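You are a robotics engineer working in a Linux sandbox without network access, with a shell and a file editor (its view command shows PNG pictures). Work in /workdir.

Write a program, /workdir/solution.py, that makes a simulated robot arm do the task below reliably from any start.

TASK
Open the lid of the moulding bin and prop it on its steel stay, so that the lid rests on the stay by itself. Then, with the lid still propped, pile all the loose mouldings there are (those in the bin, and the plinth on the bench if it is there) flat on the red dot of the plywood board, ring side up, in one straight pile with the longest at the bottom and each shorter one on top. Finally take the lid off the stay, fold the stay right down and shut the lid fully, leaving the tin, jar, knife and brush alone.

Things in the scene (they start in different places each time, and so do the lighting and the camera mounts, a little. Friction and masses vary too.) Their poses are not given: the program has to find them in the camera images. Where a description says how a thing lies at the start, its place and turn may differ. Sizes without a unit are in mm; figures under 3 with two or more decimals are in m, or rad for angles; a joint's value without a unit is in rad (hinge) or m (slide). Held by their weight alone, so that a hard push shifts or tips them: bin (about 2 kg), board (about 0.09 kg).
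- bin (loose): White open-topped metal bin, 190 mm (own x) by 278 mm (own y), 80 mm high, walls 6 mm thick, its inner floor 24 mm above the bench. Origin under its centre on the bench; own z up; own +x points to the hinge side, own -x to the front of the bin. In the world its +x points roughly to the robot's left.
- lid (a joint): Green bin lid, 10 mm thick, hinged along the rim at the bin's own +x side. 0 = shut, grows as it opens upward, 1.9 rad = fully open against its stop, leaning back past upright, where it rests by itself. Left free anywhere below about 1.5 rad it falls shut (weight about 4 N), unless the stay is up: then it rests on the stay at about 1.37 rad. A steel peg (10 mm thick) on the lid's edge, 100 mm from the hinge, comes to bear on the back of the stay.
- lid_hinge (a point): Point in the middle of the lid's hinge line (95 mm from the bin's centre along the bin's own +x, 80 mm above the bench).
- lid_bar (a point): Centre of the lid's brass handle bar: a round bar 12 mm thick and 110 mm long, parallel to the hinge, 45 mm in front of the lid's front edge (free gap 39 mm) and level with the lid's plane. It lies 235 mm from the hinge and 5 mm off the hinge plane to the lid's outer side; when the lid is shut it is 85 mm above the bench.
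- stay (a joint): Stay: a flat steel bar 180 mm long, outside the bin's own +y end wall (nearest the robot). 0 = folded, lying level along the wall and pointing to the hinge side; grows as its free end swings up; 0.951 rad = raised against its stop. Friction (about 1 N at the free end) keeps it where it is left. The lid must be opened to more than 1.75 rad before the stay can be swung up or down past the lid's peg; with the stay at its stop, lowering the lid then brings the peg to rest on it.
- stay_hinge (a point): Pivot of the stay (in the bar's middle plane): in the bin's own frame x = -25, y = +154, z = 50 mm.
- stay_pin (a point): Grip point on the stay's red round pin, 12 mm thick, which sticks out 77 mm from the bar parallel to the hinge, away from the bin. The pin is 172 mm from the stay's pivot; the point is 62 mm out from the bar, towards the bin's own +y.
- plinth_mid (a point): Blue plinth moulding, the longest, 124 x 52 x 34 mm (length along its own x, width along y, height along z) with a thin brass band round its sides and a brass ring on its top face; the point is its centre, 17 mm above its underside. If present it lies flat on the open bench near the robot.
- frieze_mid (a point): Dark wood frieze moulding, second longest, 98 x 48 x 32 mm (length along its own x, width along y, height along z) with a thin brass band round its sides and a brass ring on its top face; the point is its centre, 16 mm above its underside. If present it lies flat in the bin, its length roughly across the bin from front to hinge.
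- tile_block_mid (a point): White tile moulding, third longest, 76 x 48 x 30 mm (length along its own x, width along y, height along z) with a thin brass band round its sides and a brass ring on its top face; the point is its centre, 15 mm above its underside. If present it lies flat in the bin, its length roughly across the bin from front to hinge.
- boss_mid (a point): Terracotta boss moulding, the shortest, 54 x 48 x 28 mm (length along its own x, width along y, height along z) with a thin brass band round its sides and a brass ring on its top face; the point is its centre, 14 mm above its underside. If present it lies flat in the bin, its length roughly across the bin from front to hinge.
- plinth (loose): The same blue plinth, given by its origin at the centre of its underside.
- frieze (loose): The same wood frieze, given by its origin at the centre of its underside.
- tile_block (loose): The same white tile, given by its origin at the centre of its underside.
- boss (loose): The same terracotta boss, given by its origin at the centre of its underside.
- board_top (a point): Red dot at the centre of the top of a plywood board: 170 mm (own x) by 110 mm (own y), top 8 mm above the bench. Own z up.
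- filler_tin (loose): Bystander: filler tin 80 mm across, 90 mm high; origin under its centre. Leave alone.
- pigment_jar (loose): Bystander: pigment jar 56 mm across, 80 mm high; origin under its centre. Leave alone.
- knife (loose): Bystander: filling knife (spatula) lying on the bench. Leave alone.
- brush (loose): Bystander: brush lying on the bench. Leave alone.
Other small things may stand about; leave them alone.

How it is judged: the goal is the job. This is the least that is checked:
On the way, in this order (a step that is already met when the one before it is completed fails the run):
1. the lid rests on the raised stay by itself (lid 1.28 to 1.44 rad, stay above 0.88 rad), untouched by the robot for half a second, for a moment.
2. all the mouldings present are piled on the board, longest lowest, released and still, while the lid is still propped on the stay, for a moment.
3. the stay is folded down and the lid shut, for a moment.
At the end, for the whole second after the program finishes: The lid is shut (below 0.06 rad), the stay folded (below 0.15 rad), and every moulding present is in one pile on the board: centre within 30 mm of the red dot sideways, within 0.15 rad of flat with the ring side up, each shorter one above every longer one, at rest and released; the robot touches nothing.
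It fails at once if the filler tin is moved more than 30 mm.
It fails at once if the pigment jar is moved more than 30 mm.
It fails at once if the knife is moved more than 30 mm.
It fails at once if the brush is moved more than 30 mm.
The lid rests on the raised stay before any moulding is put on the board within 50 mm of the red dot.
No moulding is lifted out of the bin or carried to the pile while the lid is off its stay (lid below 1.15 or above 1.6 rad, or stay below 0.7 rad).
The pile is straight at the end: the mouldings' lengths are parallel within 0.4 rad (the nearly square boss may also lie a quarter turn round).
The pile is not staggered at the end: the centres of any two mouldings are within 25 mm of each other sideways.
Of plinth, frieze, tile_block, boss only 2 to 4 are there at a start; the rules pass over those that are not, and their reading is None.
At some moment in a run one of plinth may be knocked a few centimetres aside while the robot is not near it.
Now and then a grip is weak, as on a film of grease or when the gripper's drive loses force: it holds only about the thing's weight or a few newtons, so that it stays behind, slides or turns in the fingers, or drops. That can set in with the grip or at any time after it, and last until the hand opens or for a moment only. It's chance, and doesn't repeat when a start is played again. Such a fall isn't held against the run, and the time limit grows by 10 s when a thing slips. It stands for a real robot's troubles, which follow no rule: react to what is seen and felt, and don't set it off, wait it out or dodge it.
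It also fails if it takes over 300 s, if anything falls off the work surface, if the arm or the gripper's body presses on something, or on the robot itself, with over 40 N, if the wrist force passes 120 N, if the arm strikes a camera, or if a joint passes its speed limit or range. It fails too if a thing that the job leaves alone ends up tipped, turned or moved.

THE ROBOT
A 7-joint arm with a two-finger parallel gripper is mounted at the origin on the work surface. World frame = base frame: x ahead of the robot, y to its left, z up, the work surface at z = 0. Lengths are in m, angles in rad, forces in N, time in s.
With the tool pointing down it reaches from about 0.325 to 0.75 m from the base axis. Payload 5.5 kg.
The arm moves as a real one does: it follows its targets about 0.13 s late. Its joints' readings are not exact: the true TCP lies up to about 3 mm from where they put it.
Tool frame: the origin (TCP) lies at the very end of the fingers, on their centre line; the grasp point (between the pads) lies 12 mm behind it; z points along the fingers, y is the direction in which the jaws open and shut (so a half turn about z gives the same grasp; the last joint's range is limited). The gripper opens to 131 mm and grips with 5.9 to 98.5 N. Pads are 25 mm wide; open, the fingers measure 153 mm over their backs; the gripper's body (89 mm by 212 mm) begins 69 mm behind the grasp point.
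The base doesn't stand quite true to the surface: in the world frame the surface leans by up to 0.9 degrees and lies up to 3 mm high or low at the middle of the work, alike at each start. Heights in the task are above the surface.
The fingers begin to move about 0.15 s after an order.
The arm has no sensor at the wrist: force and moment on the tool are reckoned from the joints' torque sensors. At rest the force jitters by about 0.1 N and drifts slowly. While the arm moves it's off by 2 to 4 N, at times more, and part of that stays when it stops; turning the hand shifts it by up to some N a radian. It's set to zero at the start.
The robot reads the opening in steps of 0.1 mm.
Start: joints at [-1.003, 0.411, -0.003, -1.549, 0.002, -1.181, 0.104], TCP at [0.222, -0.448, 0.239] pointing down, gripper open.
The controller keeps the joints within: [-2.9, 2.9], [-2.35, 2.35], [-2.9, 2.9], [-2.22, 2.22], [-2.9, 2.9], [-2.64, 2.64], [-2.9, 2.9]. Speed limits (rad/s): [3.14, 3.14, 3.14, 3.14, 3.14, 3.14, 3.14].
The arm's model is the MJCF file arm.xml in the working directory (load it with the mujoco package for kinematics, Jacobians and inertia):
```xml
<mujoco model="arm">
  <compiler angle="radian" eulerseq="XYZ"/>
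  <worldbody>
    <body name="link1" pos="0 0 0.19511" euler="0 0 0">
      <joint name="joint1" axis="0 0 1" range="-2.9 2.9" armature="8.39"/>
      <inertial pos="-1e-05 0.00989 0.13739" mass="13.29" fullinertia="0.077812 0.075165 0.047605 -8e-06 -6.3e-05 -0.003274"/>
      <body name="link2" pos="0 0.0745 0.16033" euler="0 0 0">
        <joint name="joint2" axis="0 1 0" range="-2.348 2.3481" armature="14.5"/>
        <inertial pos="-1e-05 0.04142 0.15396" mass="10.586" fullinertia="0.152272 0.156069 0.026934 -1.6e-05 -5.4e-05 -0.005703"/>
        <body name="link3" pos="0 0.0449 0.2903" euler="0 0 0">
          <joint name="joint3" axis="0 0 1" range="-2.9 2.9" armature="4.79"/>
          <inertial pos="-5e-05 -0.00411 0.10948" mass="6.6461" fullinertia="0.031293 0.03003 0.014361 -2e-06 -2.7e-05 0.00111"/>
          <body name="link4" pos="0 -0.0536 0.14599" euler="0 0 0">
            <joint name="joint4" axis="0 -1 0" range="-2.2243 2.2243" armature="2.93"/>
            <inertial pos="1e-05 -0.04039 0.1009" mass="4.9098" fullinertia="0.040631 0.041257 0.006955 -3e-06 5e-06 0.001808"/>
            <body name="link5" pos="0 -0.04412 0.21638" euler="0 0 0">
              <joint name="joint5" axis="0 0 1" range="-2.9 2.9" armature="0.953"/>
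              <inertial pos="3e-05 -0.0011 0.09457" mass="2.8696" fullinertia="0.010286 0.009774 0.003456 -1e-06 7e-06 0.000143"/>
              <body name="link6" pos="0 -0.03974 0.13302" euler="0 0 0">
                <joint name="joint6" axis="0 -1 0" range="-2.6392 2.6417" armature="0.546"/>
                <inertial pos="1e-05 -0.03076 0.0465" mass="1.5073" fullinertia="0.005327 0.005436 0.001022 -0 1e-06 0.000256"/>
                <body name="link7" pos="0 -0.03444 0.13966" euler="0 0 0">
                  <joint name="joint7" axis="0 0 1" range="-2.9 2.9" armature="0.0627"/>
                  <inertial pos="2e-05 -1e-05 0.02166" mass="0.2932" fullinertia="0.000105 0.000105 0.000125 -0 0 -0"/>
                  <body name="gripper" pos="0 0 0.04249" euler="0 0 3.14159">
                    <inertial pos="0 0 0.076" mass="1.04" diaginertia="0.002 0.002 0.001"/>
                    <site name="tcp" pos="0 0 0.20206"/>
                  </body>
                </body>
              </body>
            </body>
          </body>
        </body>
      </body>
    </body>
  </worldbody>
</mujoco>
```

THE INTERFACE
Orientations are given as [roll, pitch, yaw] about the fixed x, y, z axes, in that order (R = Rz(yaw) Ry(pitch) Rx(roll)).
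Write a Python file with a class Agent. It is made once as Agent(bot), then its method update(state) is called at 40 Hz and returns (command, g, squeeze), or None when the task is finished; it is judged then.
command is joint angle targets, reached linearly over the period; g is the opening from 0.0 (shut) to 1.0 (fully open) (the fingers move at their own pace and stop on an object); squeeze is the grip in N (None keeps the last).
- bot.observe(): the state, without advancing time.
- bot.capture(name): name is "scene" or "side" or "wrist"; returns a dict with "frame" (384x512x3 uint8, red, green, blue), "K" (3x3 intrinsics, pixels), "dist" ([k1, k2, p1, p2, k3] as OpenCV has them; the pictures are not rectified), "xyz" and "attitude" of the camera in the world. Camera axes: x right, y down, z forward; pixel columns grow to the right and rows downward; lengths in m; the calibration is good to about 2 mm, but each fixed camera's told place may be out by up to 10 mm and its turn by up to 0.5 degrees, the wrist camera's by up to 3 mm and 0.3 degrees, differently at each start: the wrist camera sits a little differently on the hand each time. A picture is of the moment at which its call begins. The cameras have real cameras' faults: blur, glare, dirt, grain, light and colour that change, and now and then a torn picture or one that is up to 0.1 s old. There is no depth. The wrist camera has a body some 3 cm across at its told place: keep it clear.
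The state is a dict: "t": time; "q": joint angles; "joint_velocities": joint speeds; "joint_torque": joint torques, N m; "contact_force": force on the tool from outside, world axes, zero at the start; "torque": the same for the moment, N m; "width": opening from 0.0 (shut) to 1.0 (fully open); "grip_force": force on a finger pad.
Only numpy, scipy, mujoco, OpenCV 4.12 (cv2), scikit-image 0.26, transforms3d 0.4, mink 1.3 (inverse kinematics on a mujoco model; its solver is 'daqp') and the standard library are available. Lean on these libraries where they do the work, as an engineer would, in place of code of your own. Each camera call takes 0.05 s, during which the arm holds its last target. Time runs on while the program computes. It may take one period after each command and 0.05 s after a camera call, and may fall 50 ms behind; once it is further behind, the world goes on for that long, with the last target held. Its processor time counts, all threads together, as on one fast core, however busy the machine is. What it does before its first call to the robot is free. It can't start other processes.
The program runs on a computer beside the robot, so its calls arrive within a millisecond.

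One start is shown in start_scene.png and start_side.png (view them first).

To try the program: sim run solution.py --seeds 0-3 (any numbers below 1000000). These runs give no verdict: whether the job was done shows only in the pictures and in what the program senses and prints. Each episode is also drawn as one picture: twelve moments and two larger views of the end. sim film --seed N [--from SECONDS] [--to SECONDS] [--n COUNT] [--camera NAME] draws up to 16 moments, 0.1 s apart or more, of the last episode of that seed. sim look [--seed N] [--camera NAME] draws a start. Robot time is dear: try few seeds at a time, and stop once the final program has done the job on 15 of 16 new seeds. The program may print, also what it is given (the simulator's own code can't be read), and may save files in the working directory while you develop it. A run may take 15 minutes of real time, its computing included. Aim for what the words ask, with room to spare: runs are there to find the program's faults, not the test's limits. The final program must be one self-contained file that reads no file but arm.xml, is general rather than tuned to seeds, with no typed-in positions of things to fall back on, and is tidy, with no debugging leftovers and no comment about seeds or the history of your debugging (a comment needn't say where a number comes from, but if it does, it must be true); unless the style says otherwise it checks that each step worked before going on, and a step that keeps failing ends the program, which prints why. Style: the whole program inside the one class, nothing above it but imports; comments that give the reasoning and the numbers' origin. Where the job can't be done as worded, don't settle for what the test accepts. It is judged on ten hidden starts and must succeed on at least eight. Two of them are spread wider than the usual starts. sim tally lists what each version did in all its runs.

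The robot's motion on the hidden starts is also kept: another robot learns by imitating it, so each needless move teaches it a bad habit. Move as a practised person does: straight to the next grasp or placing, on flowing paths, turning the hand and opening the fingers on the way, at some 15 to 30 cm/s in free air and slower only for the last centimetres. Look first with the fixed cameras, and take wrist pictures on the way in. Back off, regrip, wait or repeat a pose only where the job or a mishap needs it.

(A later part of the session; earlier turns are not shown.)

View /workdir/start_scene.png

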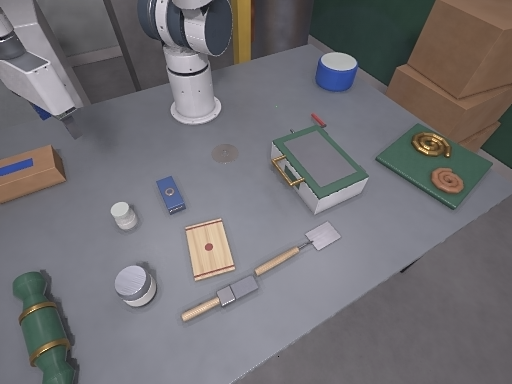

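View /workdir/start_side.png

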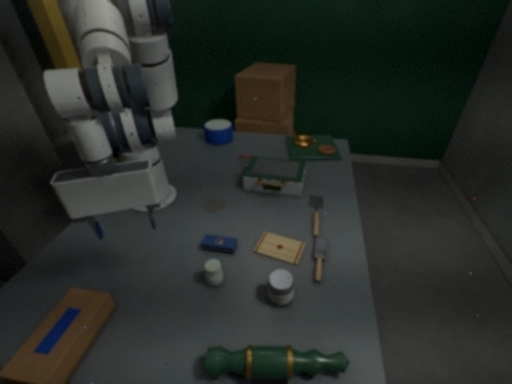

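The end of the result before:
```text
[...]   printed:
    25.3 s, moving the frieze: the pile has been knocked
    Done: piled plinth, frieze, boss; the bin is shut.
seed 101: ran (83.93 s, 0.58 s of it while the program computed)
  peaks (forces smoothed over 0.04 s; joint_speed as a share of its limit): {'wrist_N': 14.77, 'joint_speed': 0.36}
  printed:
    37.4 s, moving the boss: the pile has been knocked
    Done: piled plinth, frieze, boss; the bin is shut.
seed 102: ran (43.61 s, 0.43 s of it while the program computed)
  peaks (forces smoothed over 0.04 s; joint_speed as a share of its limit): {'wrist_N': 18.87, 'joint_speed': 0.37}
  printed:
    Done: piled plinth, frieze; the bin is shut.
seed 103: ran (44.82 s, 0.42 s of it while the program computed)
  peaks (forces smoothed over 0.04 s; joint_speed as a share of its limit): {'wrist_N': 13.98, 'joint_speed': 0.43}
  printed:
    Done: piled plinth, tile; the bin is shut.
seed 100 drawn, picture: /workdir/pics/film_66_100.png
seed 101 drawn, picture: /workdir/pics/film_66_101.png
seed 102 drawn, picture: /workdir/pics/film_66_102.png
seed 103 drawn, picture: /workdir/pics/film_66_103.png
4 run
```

```bash
cd /workdir && cat > dev/ends.py <<'E'
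import sys,cv2,numpy as np,glob
rows=[]
for s in sys.argv[1:]:
    f=sorted(glob.glob(f'/workdir/pics/film_*_{s}.png'),key=lambda f:int(f.split('_')[-2]))[-1]; im=cv2.imread(f)
    a=cv2.resize(im[0:225,0:300],(600,450),interpolation=cv2.INTER_CUBIC); b=cv2.resize(im[450:675,900:1200],(600,450),interpolation=cv2.INTER_CUBIC)
    c=cv2.resize(im[800:1070,780:1140],(600,450),interpolation=cv2.INTER_CUBIC)
    cv2.putText(a,s,(5,440),0,1,(0,255,255),2); rows.append(np.hstack([a,b,c]))
cv2.imwrite('/workdir/pics/z.png',np.vstack(rows))
E
python dev/ends.py 100 101 102 103; sim tally | tail -2
```

View /workdir/pics/z.png

View /workdir/pics/film_66_101.png

```text
version 13, dev/run_i.py: 1 runs, on seeds 19; peak wrist force 15 N, highest fall 0 mm, largest shift of a thing to be left alone 0 mm
version 14, solution.py as it stands: 4 runs, on seeds 100-103; peak wrist force 19 N, highest fall 0 mm, largest shift of a thing to be left alone 0 mm
```

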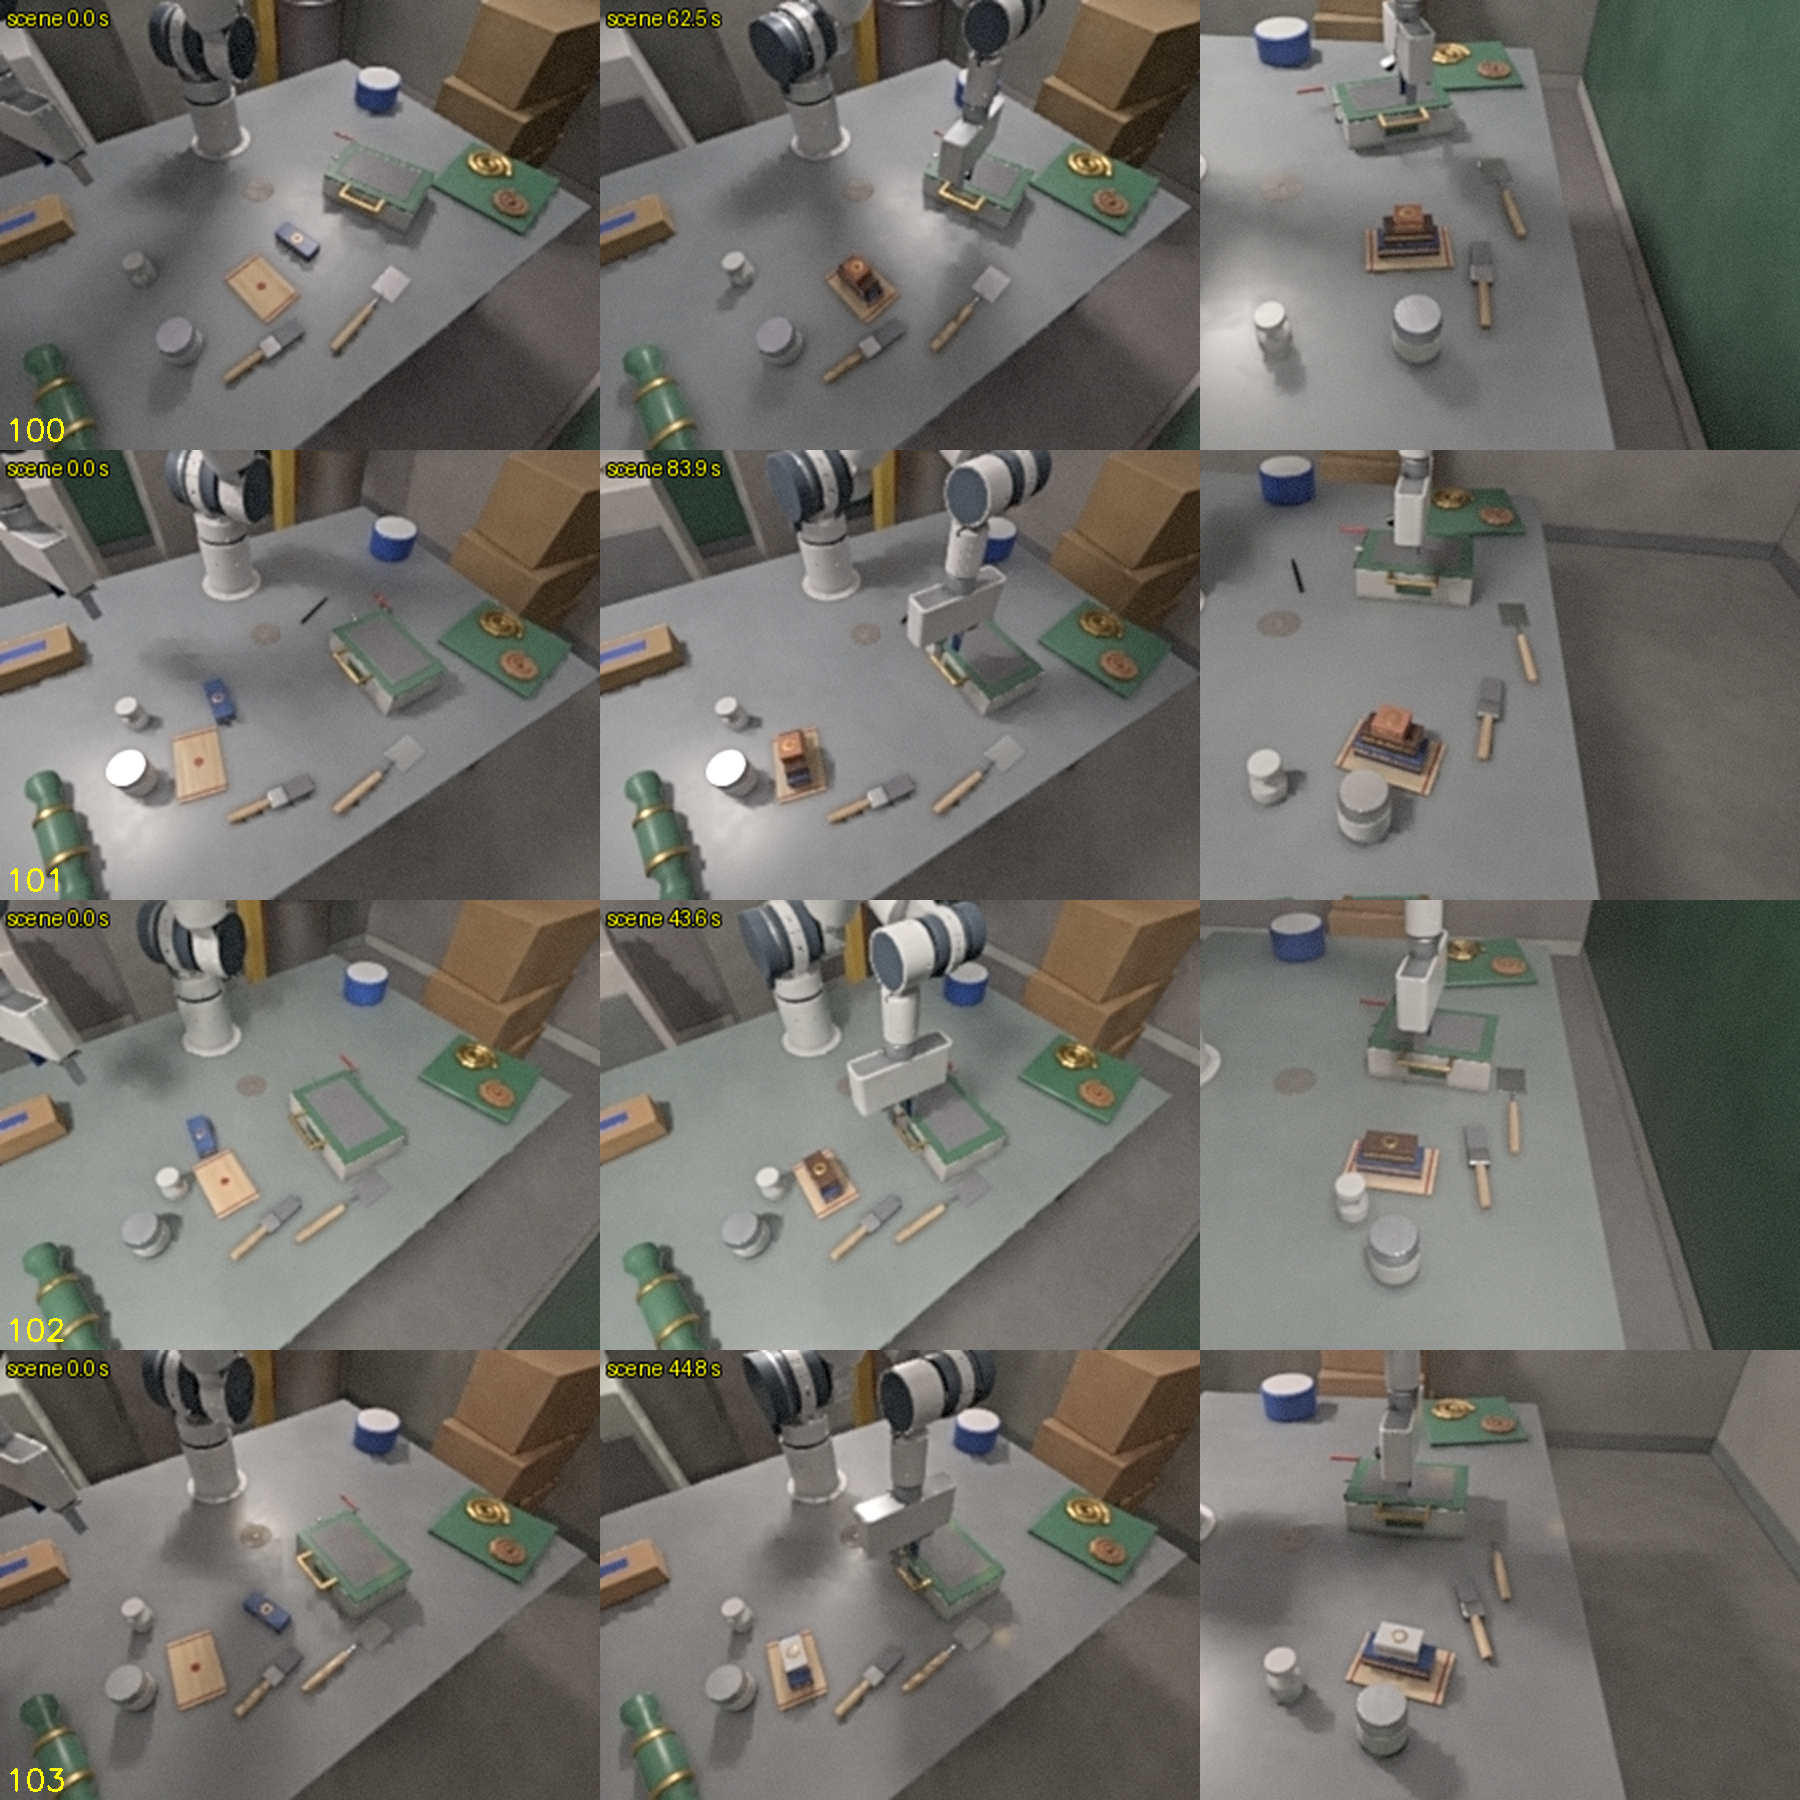

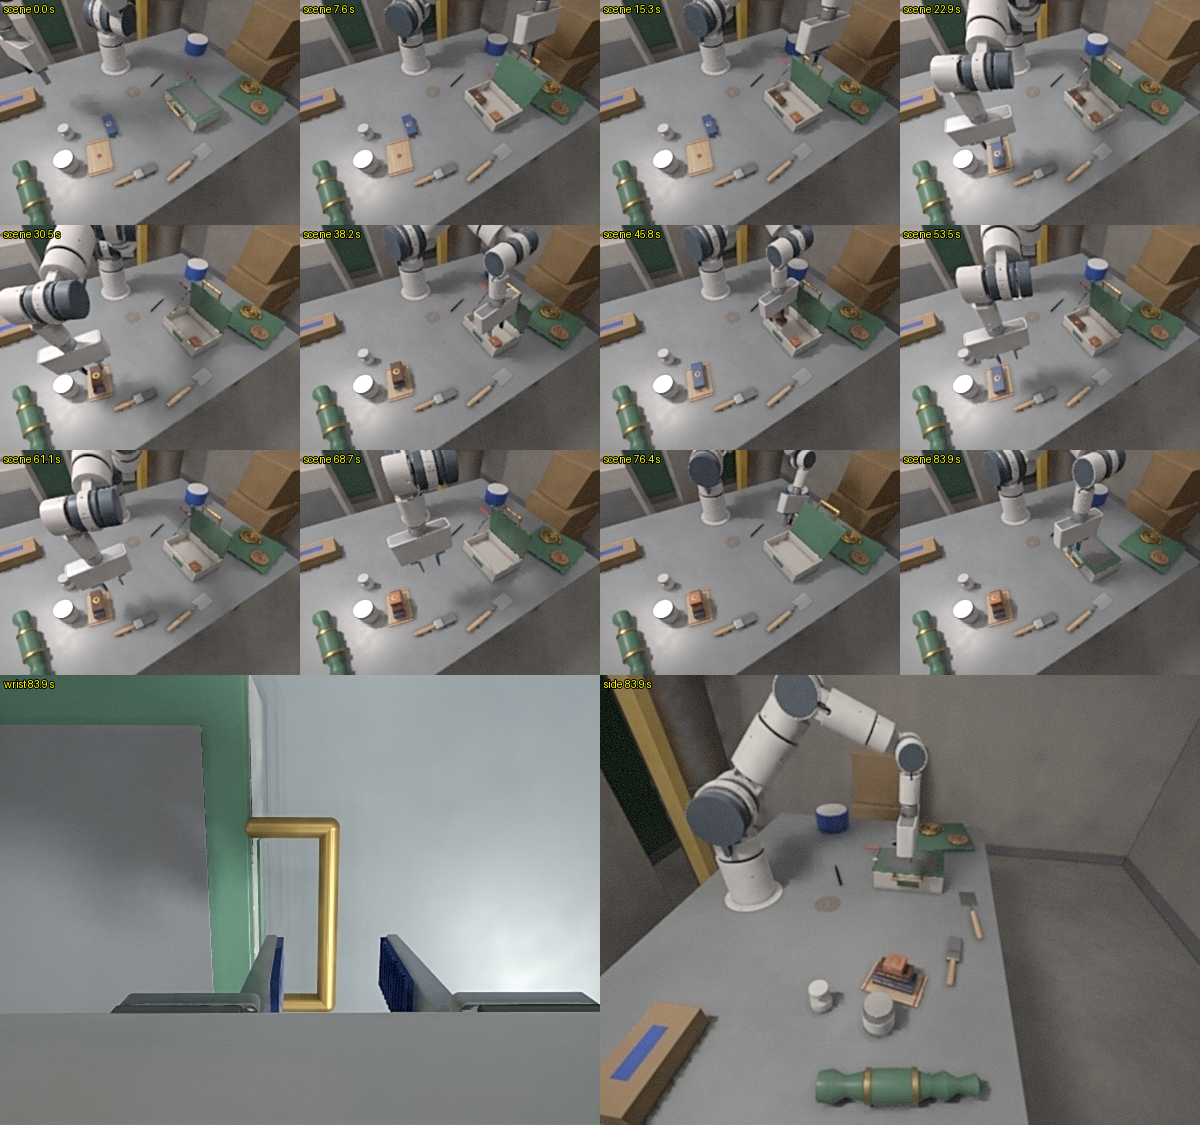

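```bash
cd /workdir && sim run solution.py --seeds 104-109 | grep -v drawn; cat > dev/ends.py <<'E'
import sys,cv2,numpy as np,glob
rows=[]
for s in sys.argv[1:]:
    f=sorted(glob.glob(f'/workdir/pics/film_*_{s}.png'),key=lambda f:int(f.split('_')[-2]))[-1]; im=cv2.imread(f)
    z=lambda a:cv2.resize(a,(440,330),interpolation=cv2.INTER_CUBIC)
    t=[z(im[225*(i//4)+15:225*(i//4)+203,300*(i%4)+30:300*(i%4)+280]) for i in (0,5,9)]+[z(im[800:1070,780:1140])]
    cv2.putText(t[0],s,(5,320),0,1,(0,255,255),2); rows.append(np.hstack(t))
cv2.imwrite('/workdir/pics/z.png',np.vstack(rows))
E
python dev/ends.py 104 105 106 107 108 109; sim tally | tail -1
```

View /workdir/pics/z.png

```text
seed 104: ran (45.38 s, 0.41 s of it while the program computed)
  peaks (forces smoothed over 0.04 s; joint_speed as a share of its limit): {'wrist_N': 13.13, 'joint_speed': 0.41}
  printed:
    Done: piled frieze, boss; the bin is shut.
seed 105: ran (56.13 s, 0.53 s of it while the program computed)
  peaks (forces smoothed over 0.04 s; joint_speed as a share of its limit): {'wrist_N': 23.47, 'joint_speed': 0.42}
  printed:
    33.4 s, moving the boss: it slipped out of the fingers
    Done: piled plinth, frieze, boss; the bin is shut.
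seed 106: ran (43.33 s, 0.43 s of it while the program computed)
  peaks (forces smoothed over 0.04 s; joint_speed as a share of its limit): {'wrist_N': 16.89, 'joint_speed': 0.35}
  printed:
    Done: piled plinth, boss; the bin is shut.
seed 107: ran (50.16 s, 0.48 s of it while the program computed)
  peaks (forces smoothed over 0.04 s; joint_speed as a share of its limit): {'wrist_N': 13.33, 'joint_speed': 0.4}
  printed:
    22.9 s, moving the frieze: the pile has been knocked
    Done: piled plinth, frieze; the bin is shut.
seed 108: ran (52.52 s, 0.47 s of it while the program computed)
  peaks (forces smoothed over 0.04 s; joint_speed as a share of its limit): {'wrist_N': 13.78, 'joint_speed': 0.3}
  printed:
    Done: piled plinth, tile, boss; the bin is shut.
seed 109: ran (40.89 s, 0.49 s of it while the program computed)
  peaks (forces smoothed over 0.04 s; joint_speed as a share of its limit): {'wrist_N': 14.07, 'joint_speed': 0.4}
  printed:
    Done: piled tile, boss; the bin is shut.
6 run
version 14, solution.py as it stands: 10 runs, on seeds 100-109; peak wrist force 24 N, highest fall 1 mm, largest shift of a thing to be left alone 2 mm
```

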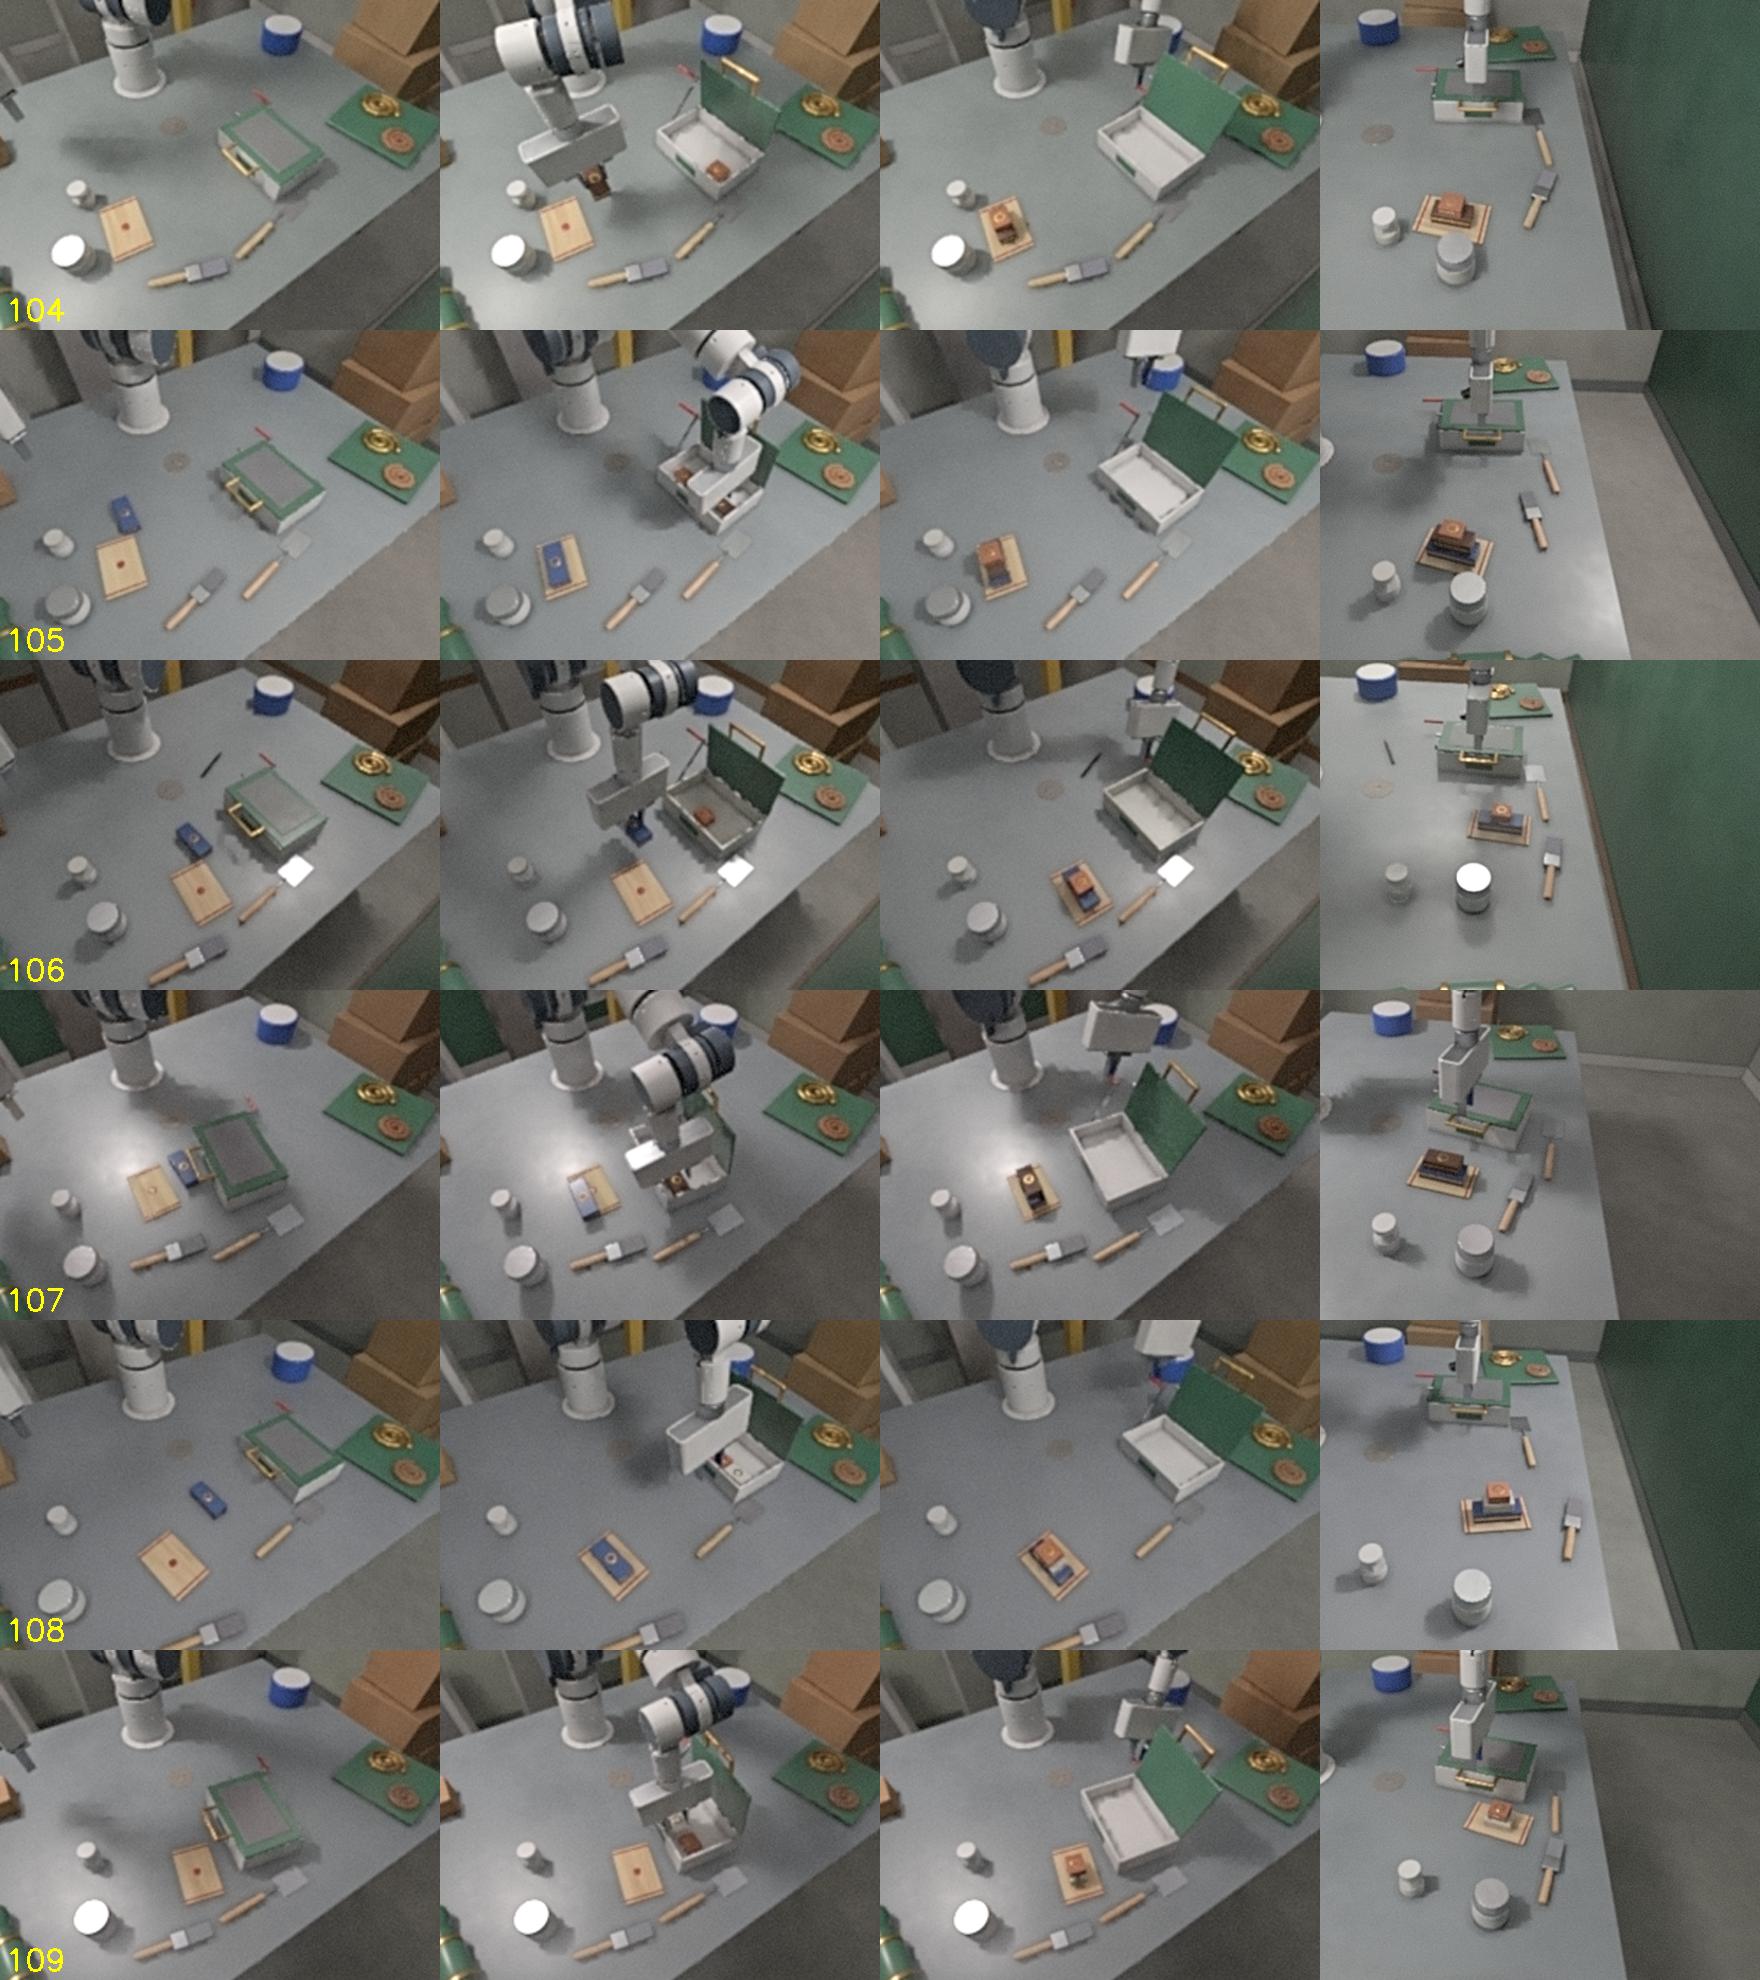

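```bash
cd /workdir && sim run solution.py --seeds 110-115 | grep -v drawn; python dev/ends.py 110 111 112 113 114 115; sim tally | tail -1
```

View /workdir/pics/z.png

```text
seed 110: ran (49.38 s, 0.46 s of it while the program computed)
  peaks (forces smoothed over 0.04 s; joint_speed as a share of its limit): {'wrist_N': 12.5, 'joint_speed': 0.43}
  printed:
    Done: piled frieze, tile, boss; the bin is shut.
seed 111: ran (48.47 s, 0.47 s of it while the program computed)
  peaks (forces smoothed over 0.04 s; joint_speed as a share of its limit): {'wrist_N': 21.99, 'joint_speed': 0.41}
  printed:
    Done: piled frieze, tile, boss; the bin is shut.
seed 112: ran (61.8 s, 0.55 s of it while the program computed)
  peaks (forces smoothed over 0.04 s; joint_speed as a share of its limit): {'wrist_N': 13.89, 'joint_speed': 0.45}
  printed:
    19.6 s, moving the plinth: it slipped out of the fingers
    35.6 s, moving the tile: it slipped out of the fingers
    Done: piled plinth, frieze, tile; the bin is shut.
seed 113: ran (47.87 s, 0.42 s of it while the program computed)
  peaks (forces smoothed over 0.04 s; joint_speed as a share of its limit): {'wrist_N': 13.68, 'joint_speed': 0.43}
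  printed:
    Done: piled plinth, tile, boss; the bin is shut.
seed 114: ran (50.22 s, 0.42 s of it while the program computed)
  peaks (forces smoothed over 0.04 s; joint_speed as a share of its limit): {'wrist_N': 22.18, 'joint_speed': 0.44}
  printed:
    Done: piled plinth, tile, boss; the bin is shut.
seed 115: ran (42.81 s, 0.46 s of it while the program computed)
  peaks (forces smoothed over 0.04 s; joint_speed as a share of its limit): {'wrist_N': 13.49, 'joint_speed': 0.44}
  printed:
    Done: piled tile, boss; the bin is shut.
6 run
version 14, solution.py as it stands: 16 runs, on seeds 100-115; peak wrist force 24 N, highest fall 1 mm, largest shift of a thing to be left alone 2 mm
```

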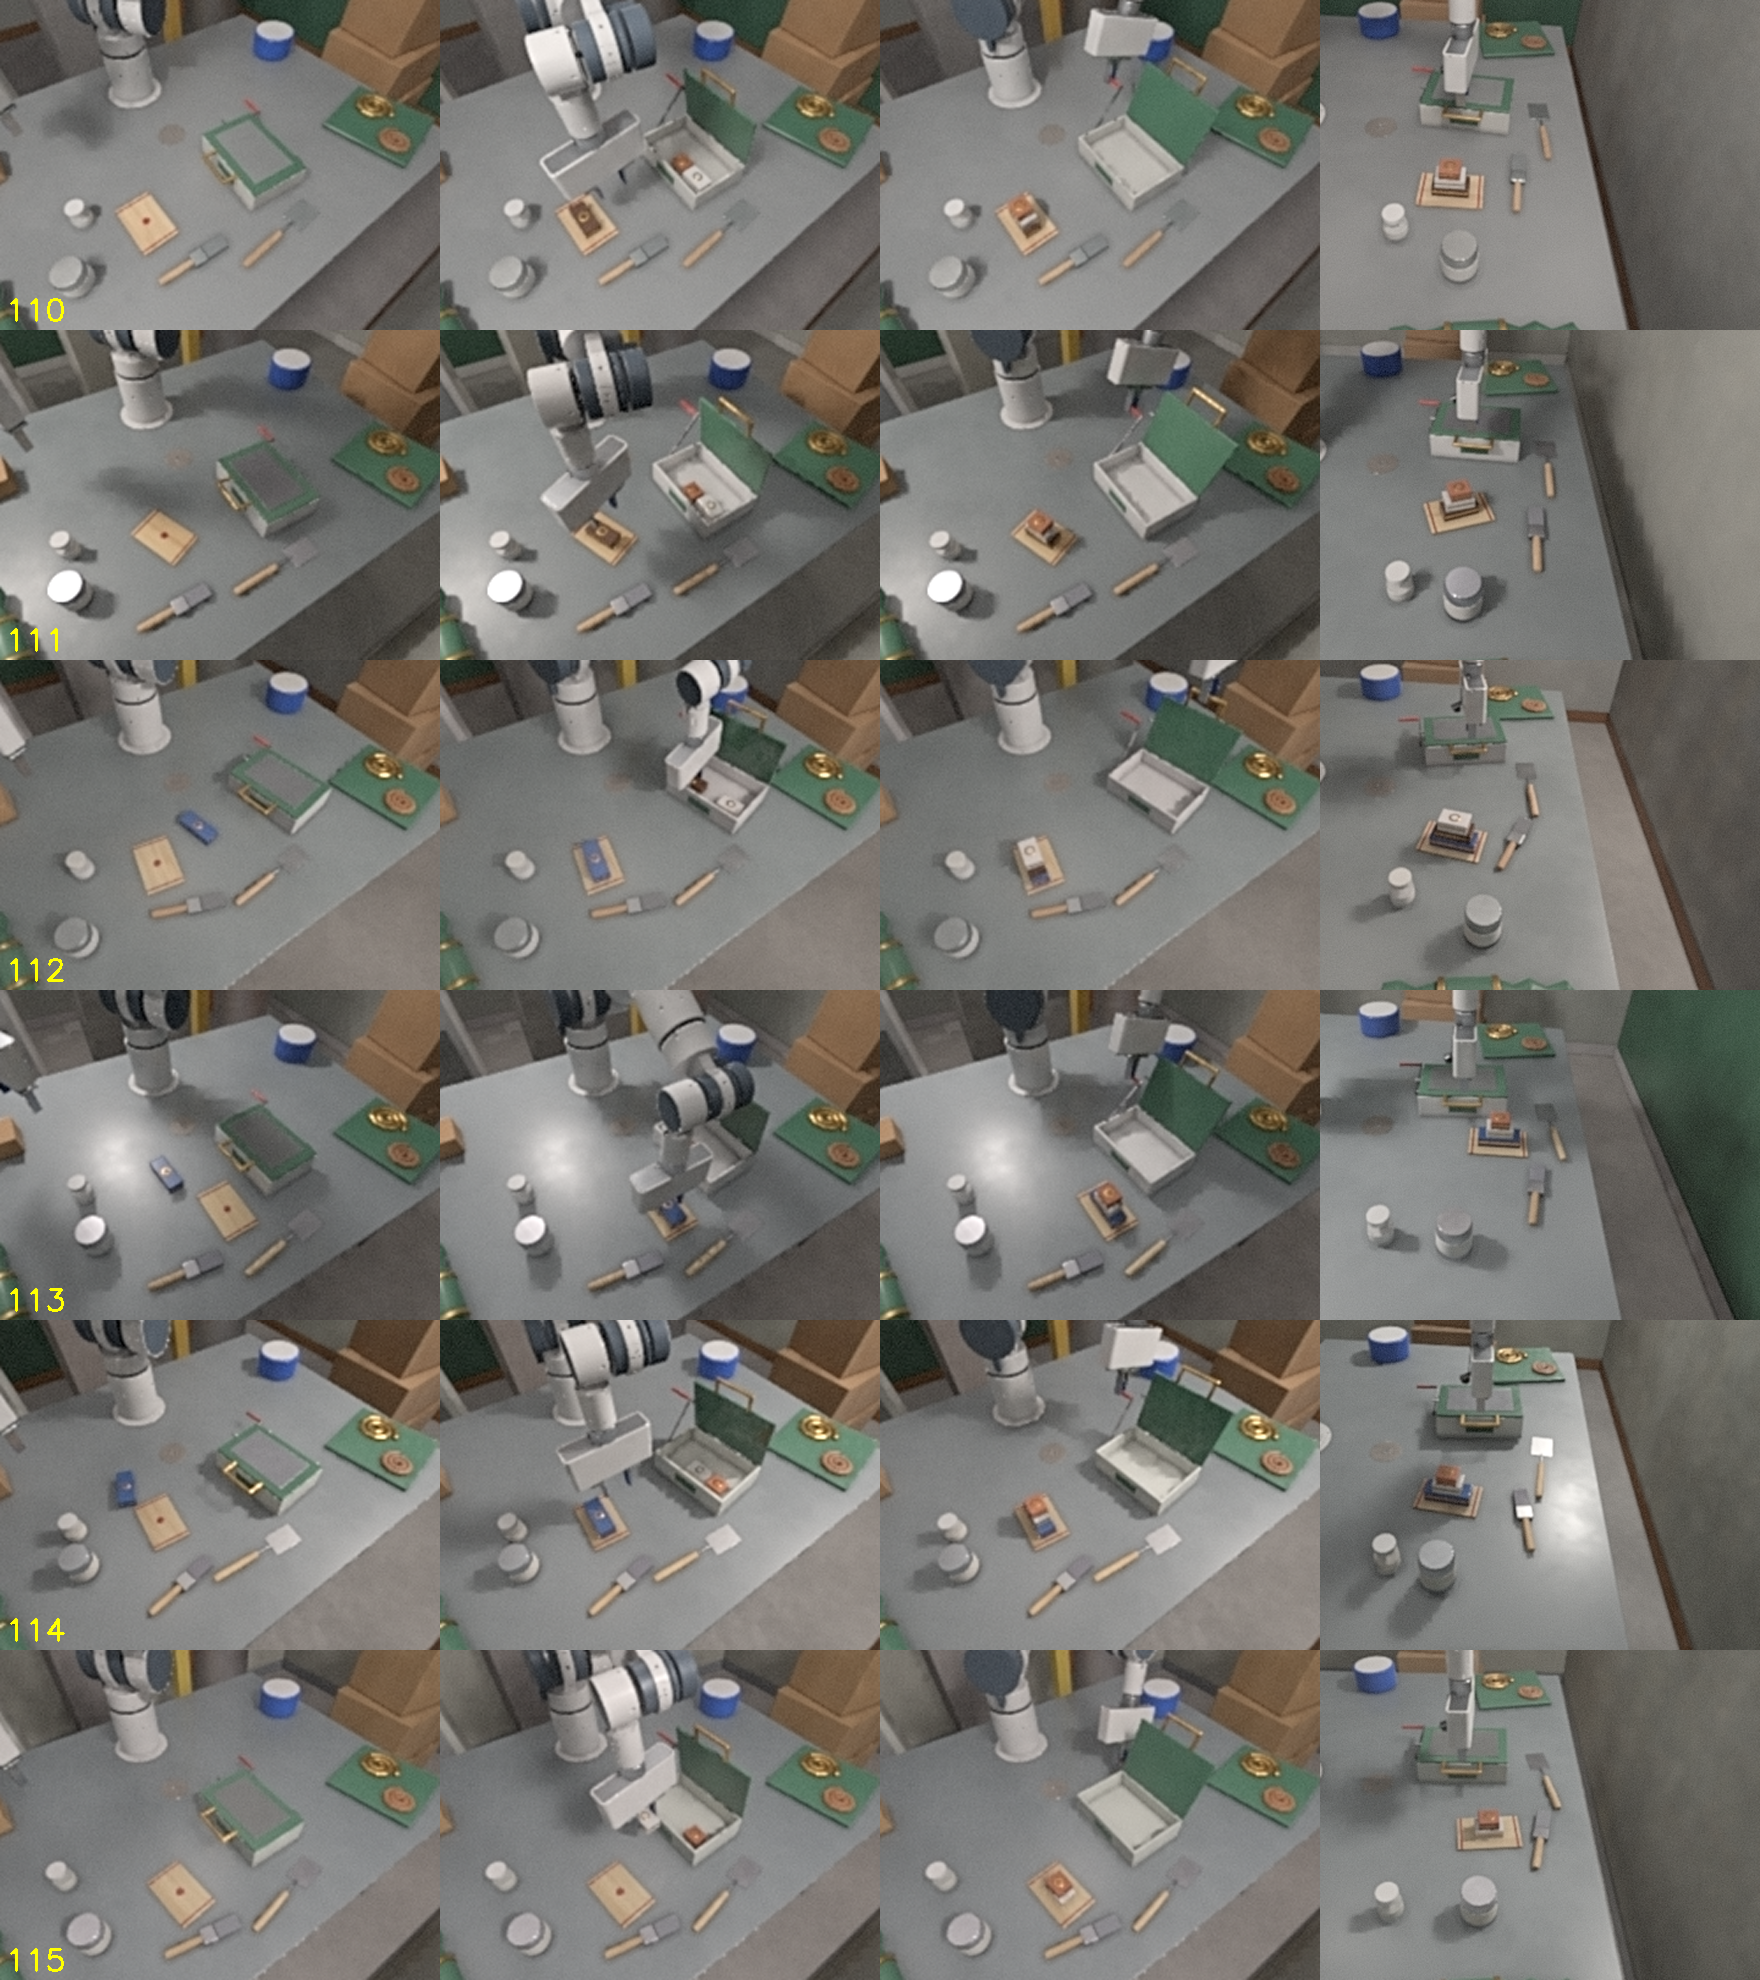

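```bash
cd /workdir && python dev/ends.py 100 102 103; sim film --seed 105 --from 20 --to 50 --n 8 --camera scene; sim tally | tail -6; sed -n 1,10p solution.py
```

View /workdir/pics/z.png

```text
picture: /workdir/pics/part_1_105.png
version 9, dev/run_f.py: 4 runs, on seeds 3,8,12,22; peak wrist force 15 N, highest fall 0 mm, largest shift of a thing to be left alone 0 mm
version 10, dev/run_f.py: 4 runs, on seeds 3,8,12,22; peak wrist force 44 N, highest fall 62 mm, largest shift of a thing to be left alone 0 mm
version 11, dev/run_g.py: 1 runs, on seeds 23; peak wrist force 16 N, highest fall 0 mm, largest shift of a thing to be left alone 0 mm
version 12, dev/run_h.py: 1 runs, on seeds 16; peak wrist force 19 N, highest fall 1 mm, largest shift of a thing to be left alone 0 mm
version 13, dev/run_i.py: 1 runs, on seeds 19; peak wrist force 15 N, highest fall 0 mm, largest shift of a thing to be left alone 0 mm
version 14, solution.py as it stands: 16 runs, on seeds 100-115; peak wrist force 24 N, highest fall 1 mm, largest shift of a thing to be left alone 2 mm
import itertools
from collections import Counter, deque

import cv2
import mink
import mujoco
import numpy as np
from scipy.spatial.transform import Rotation
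```

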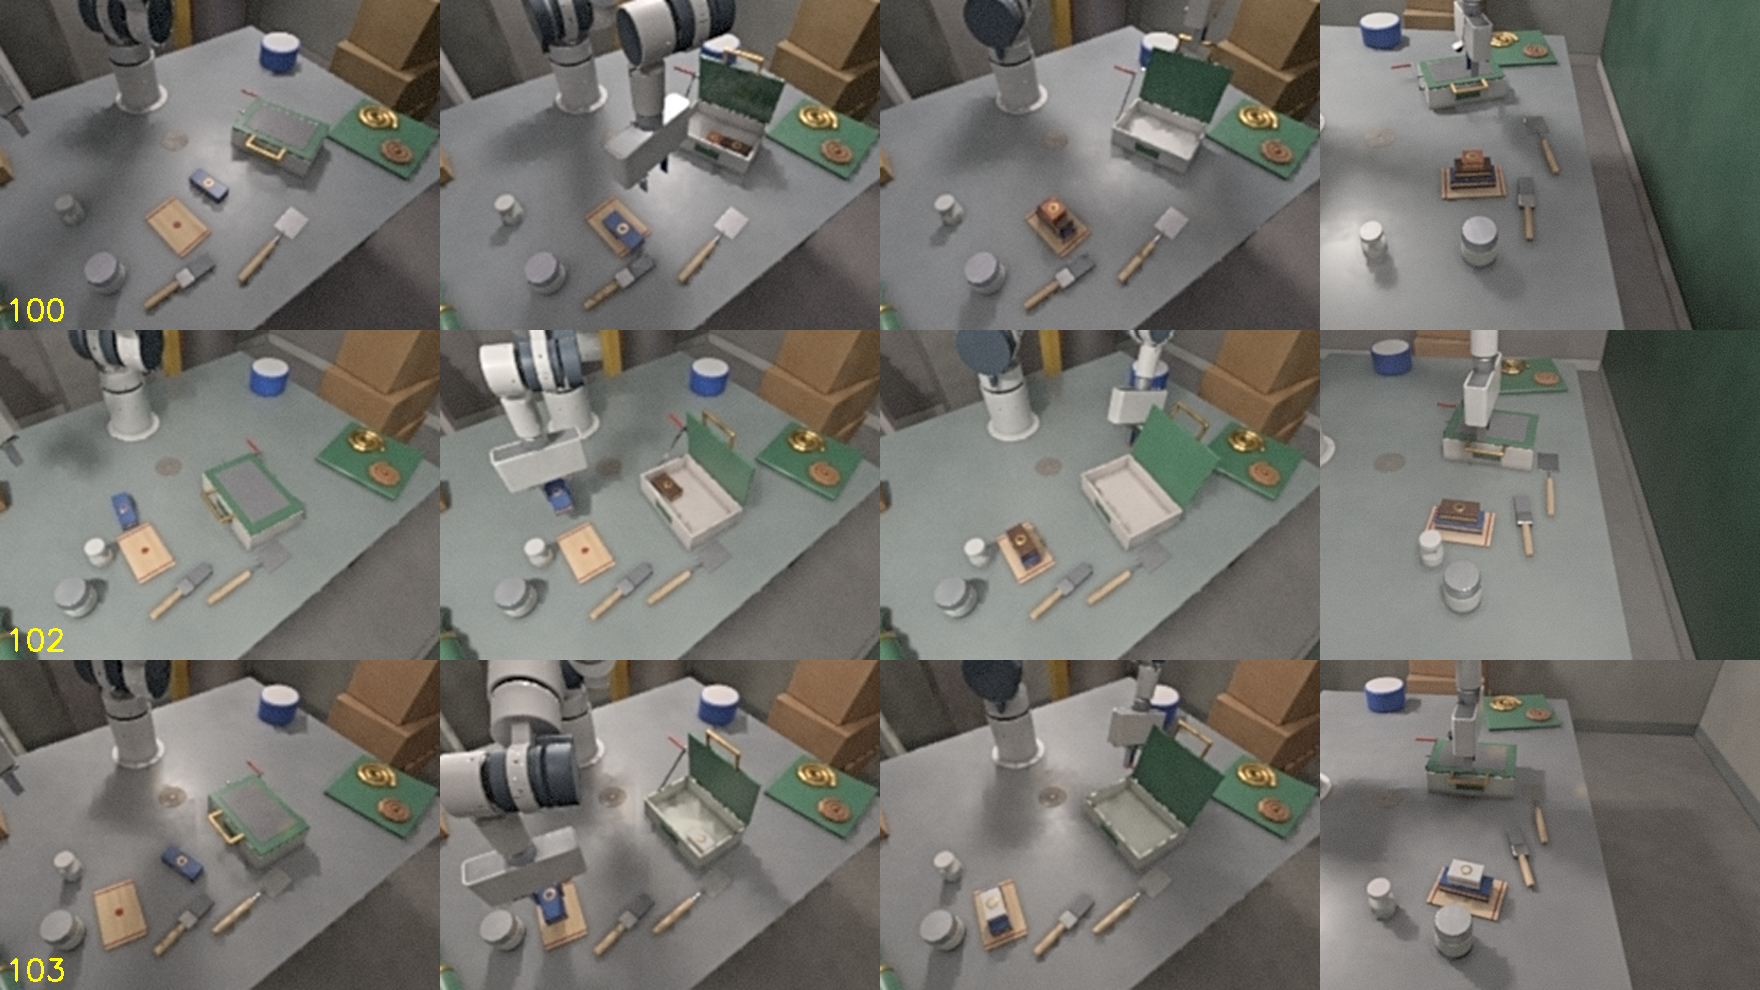

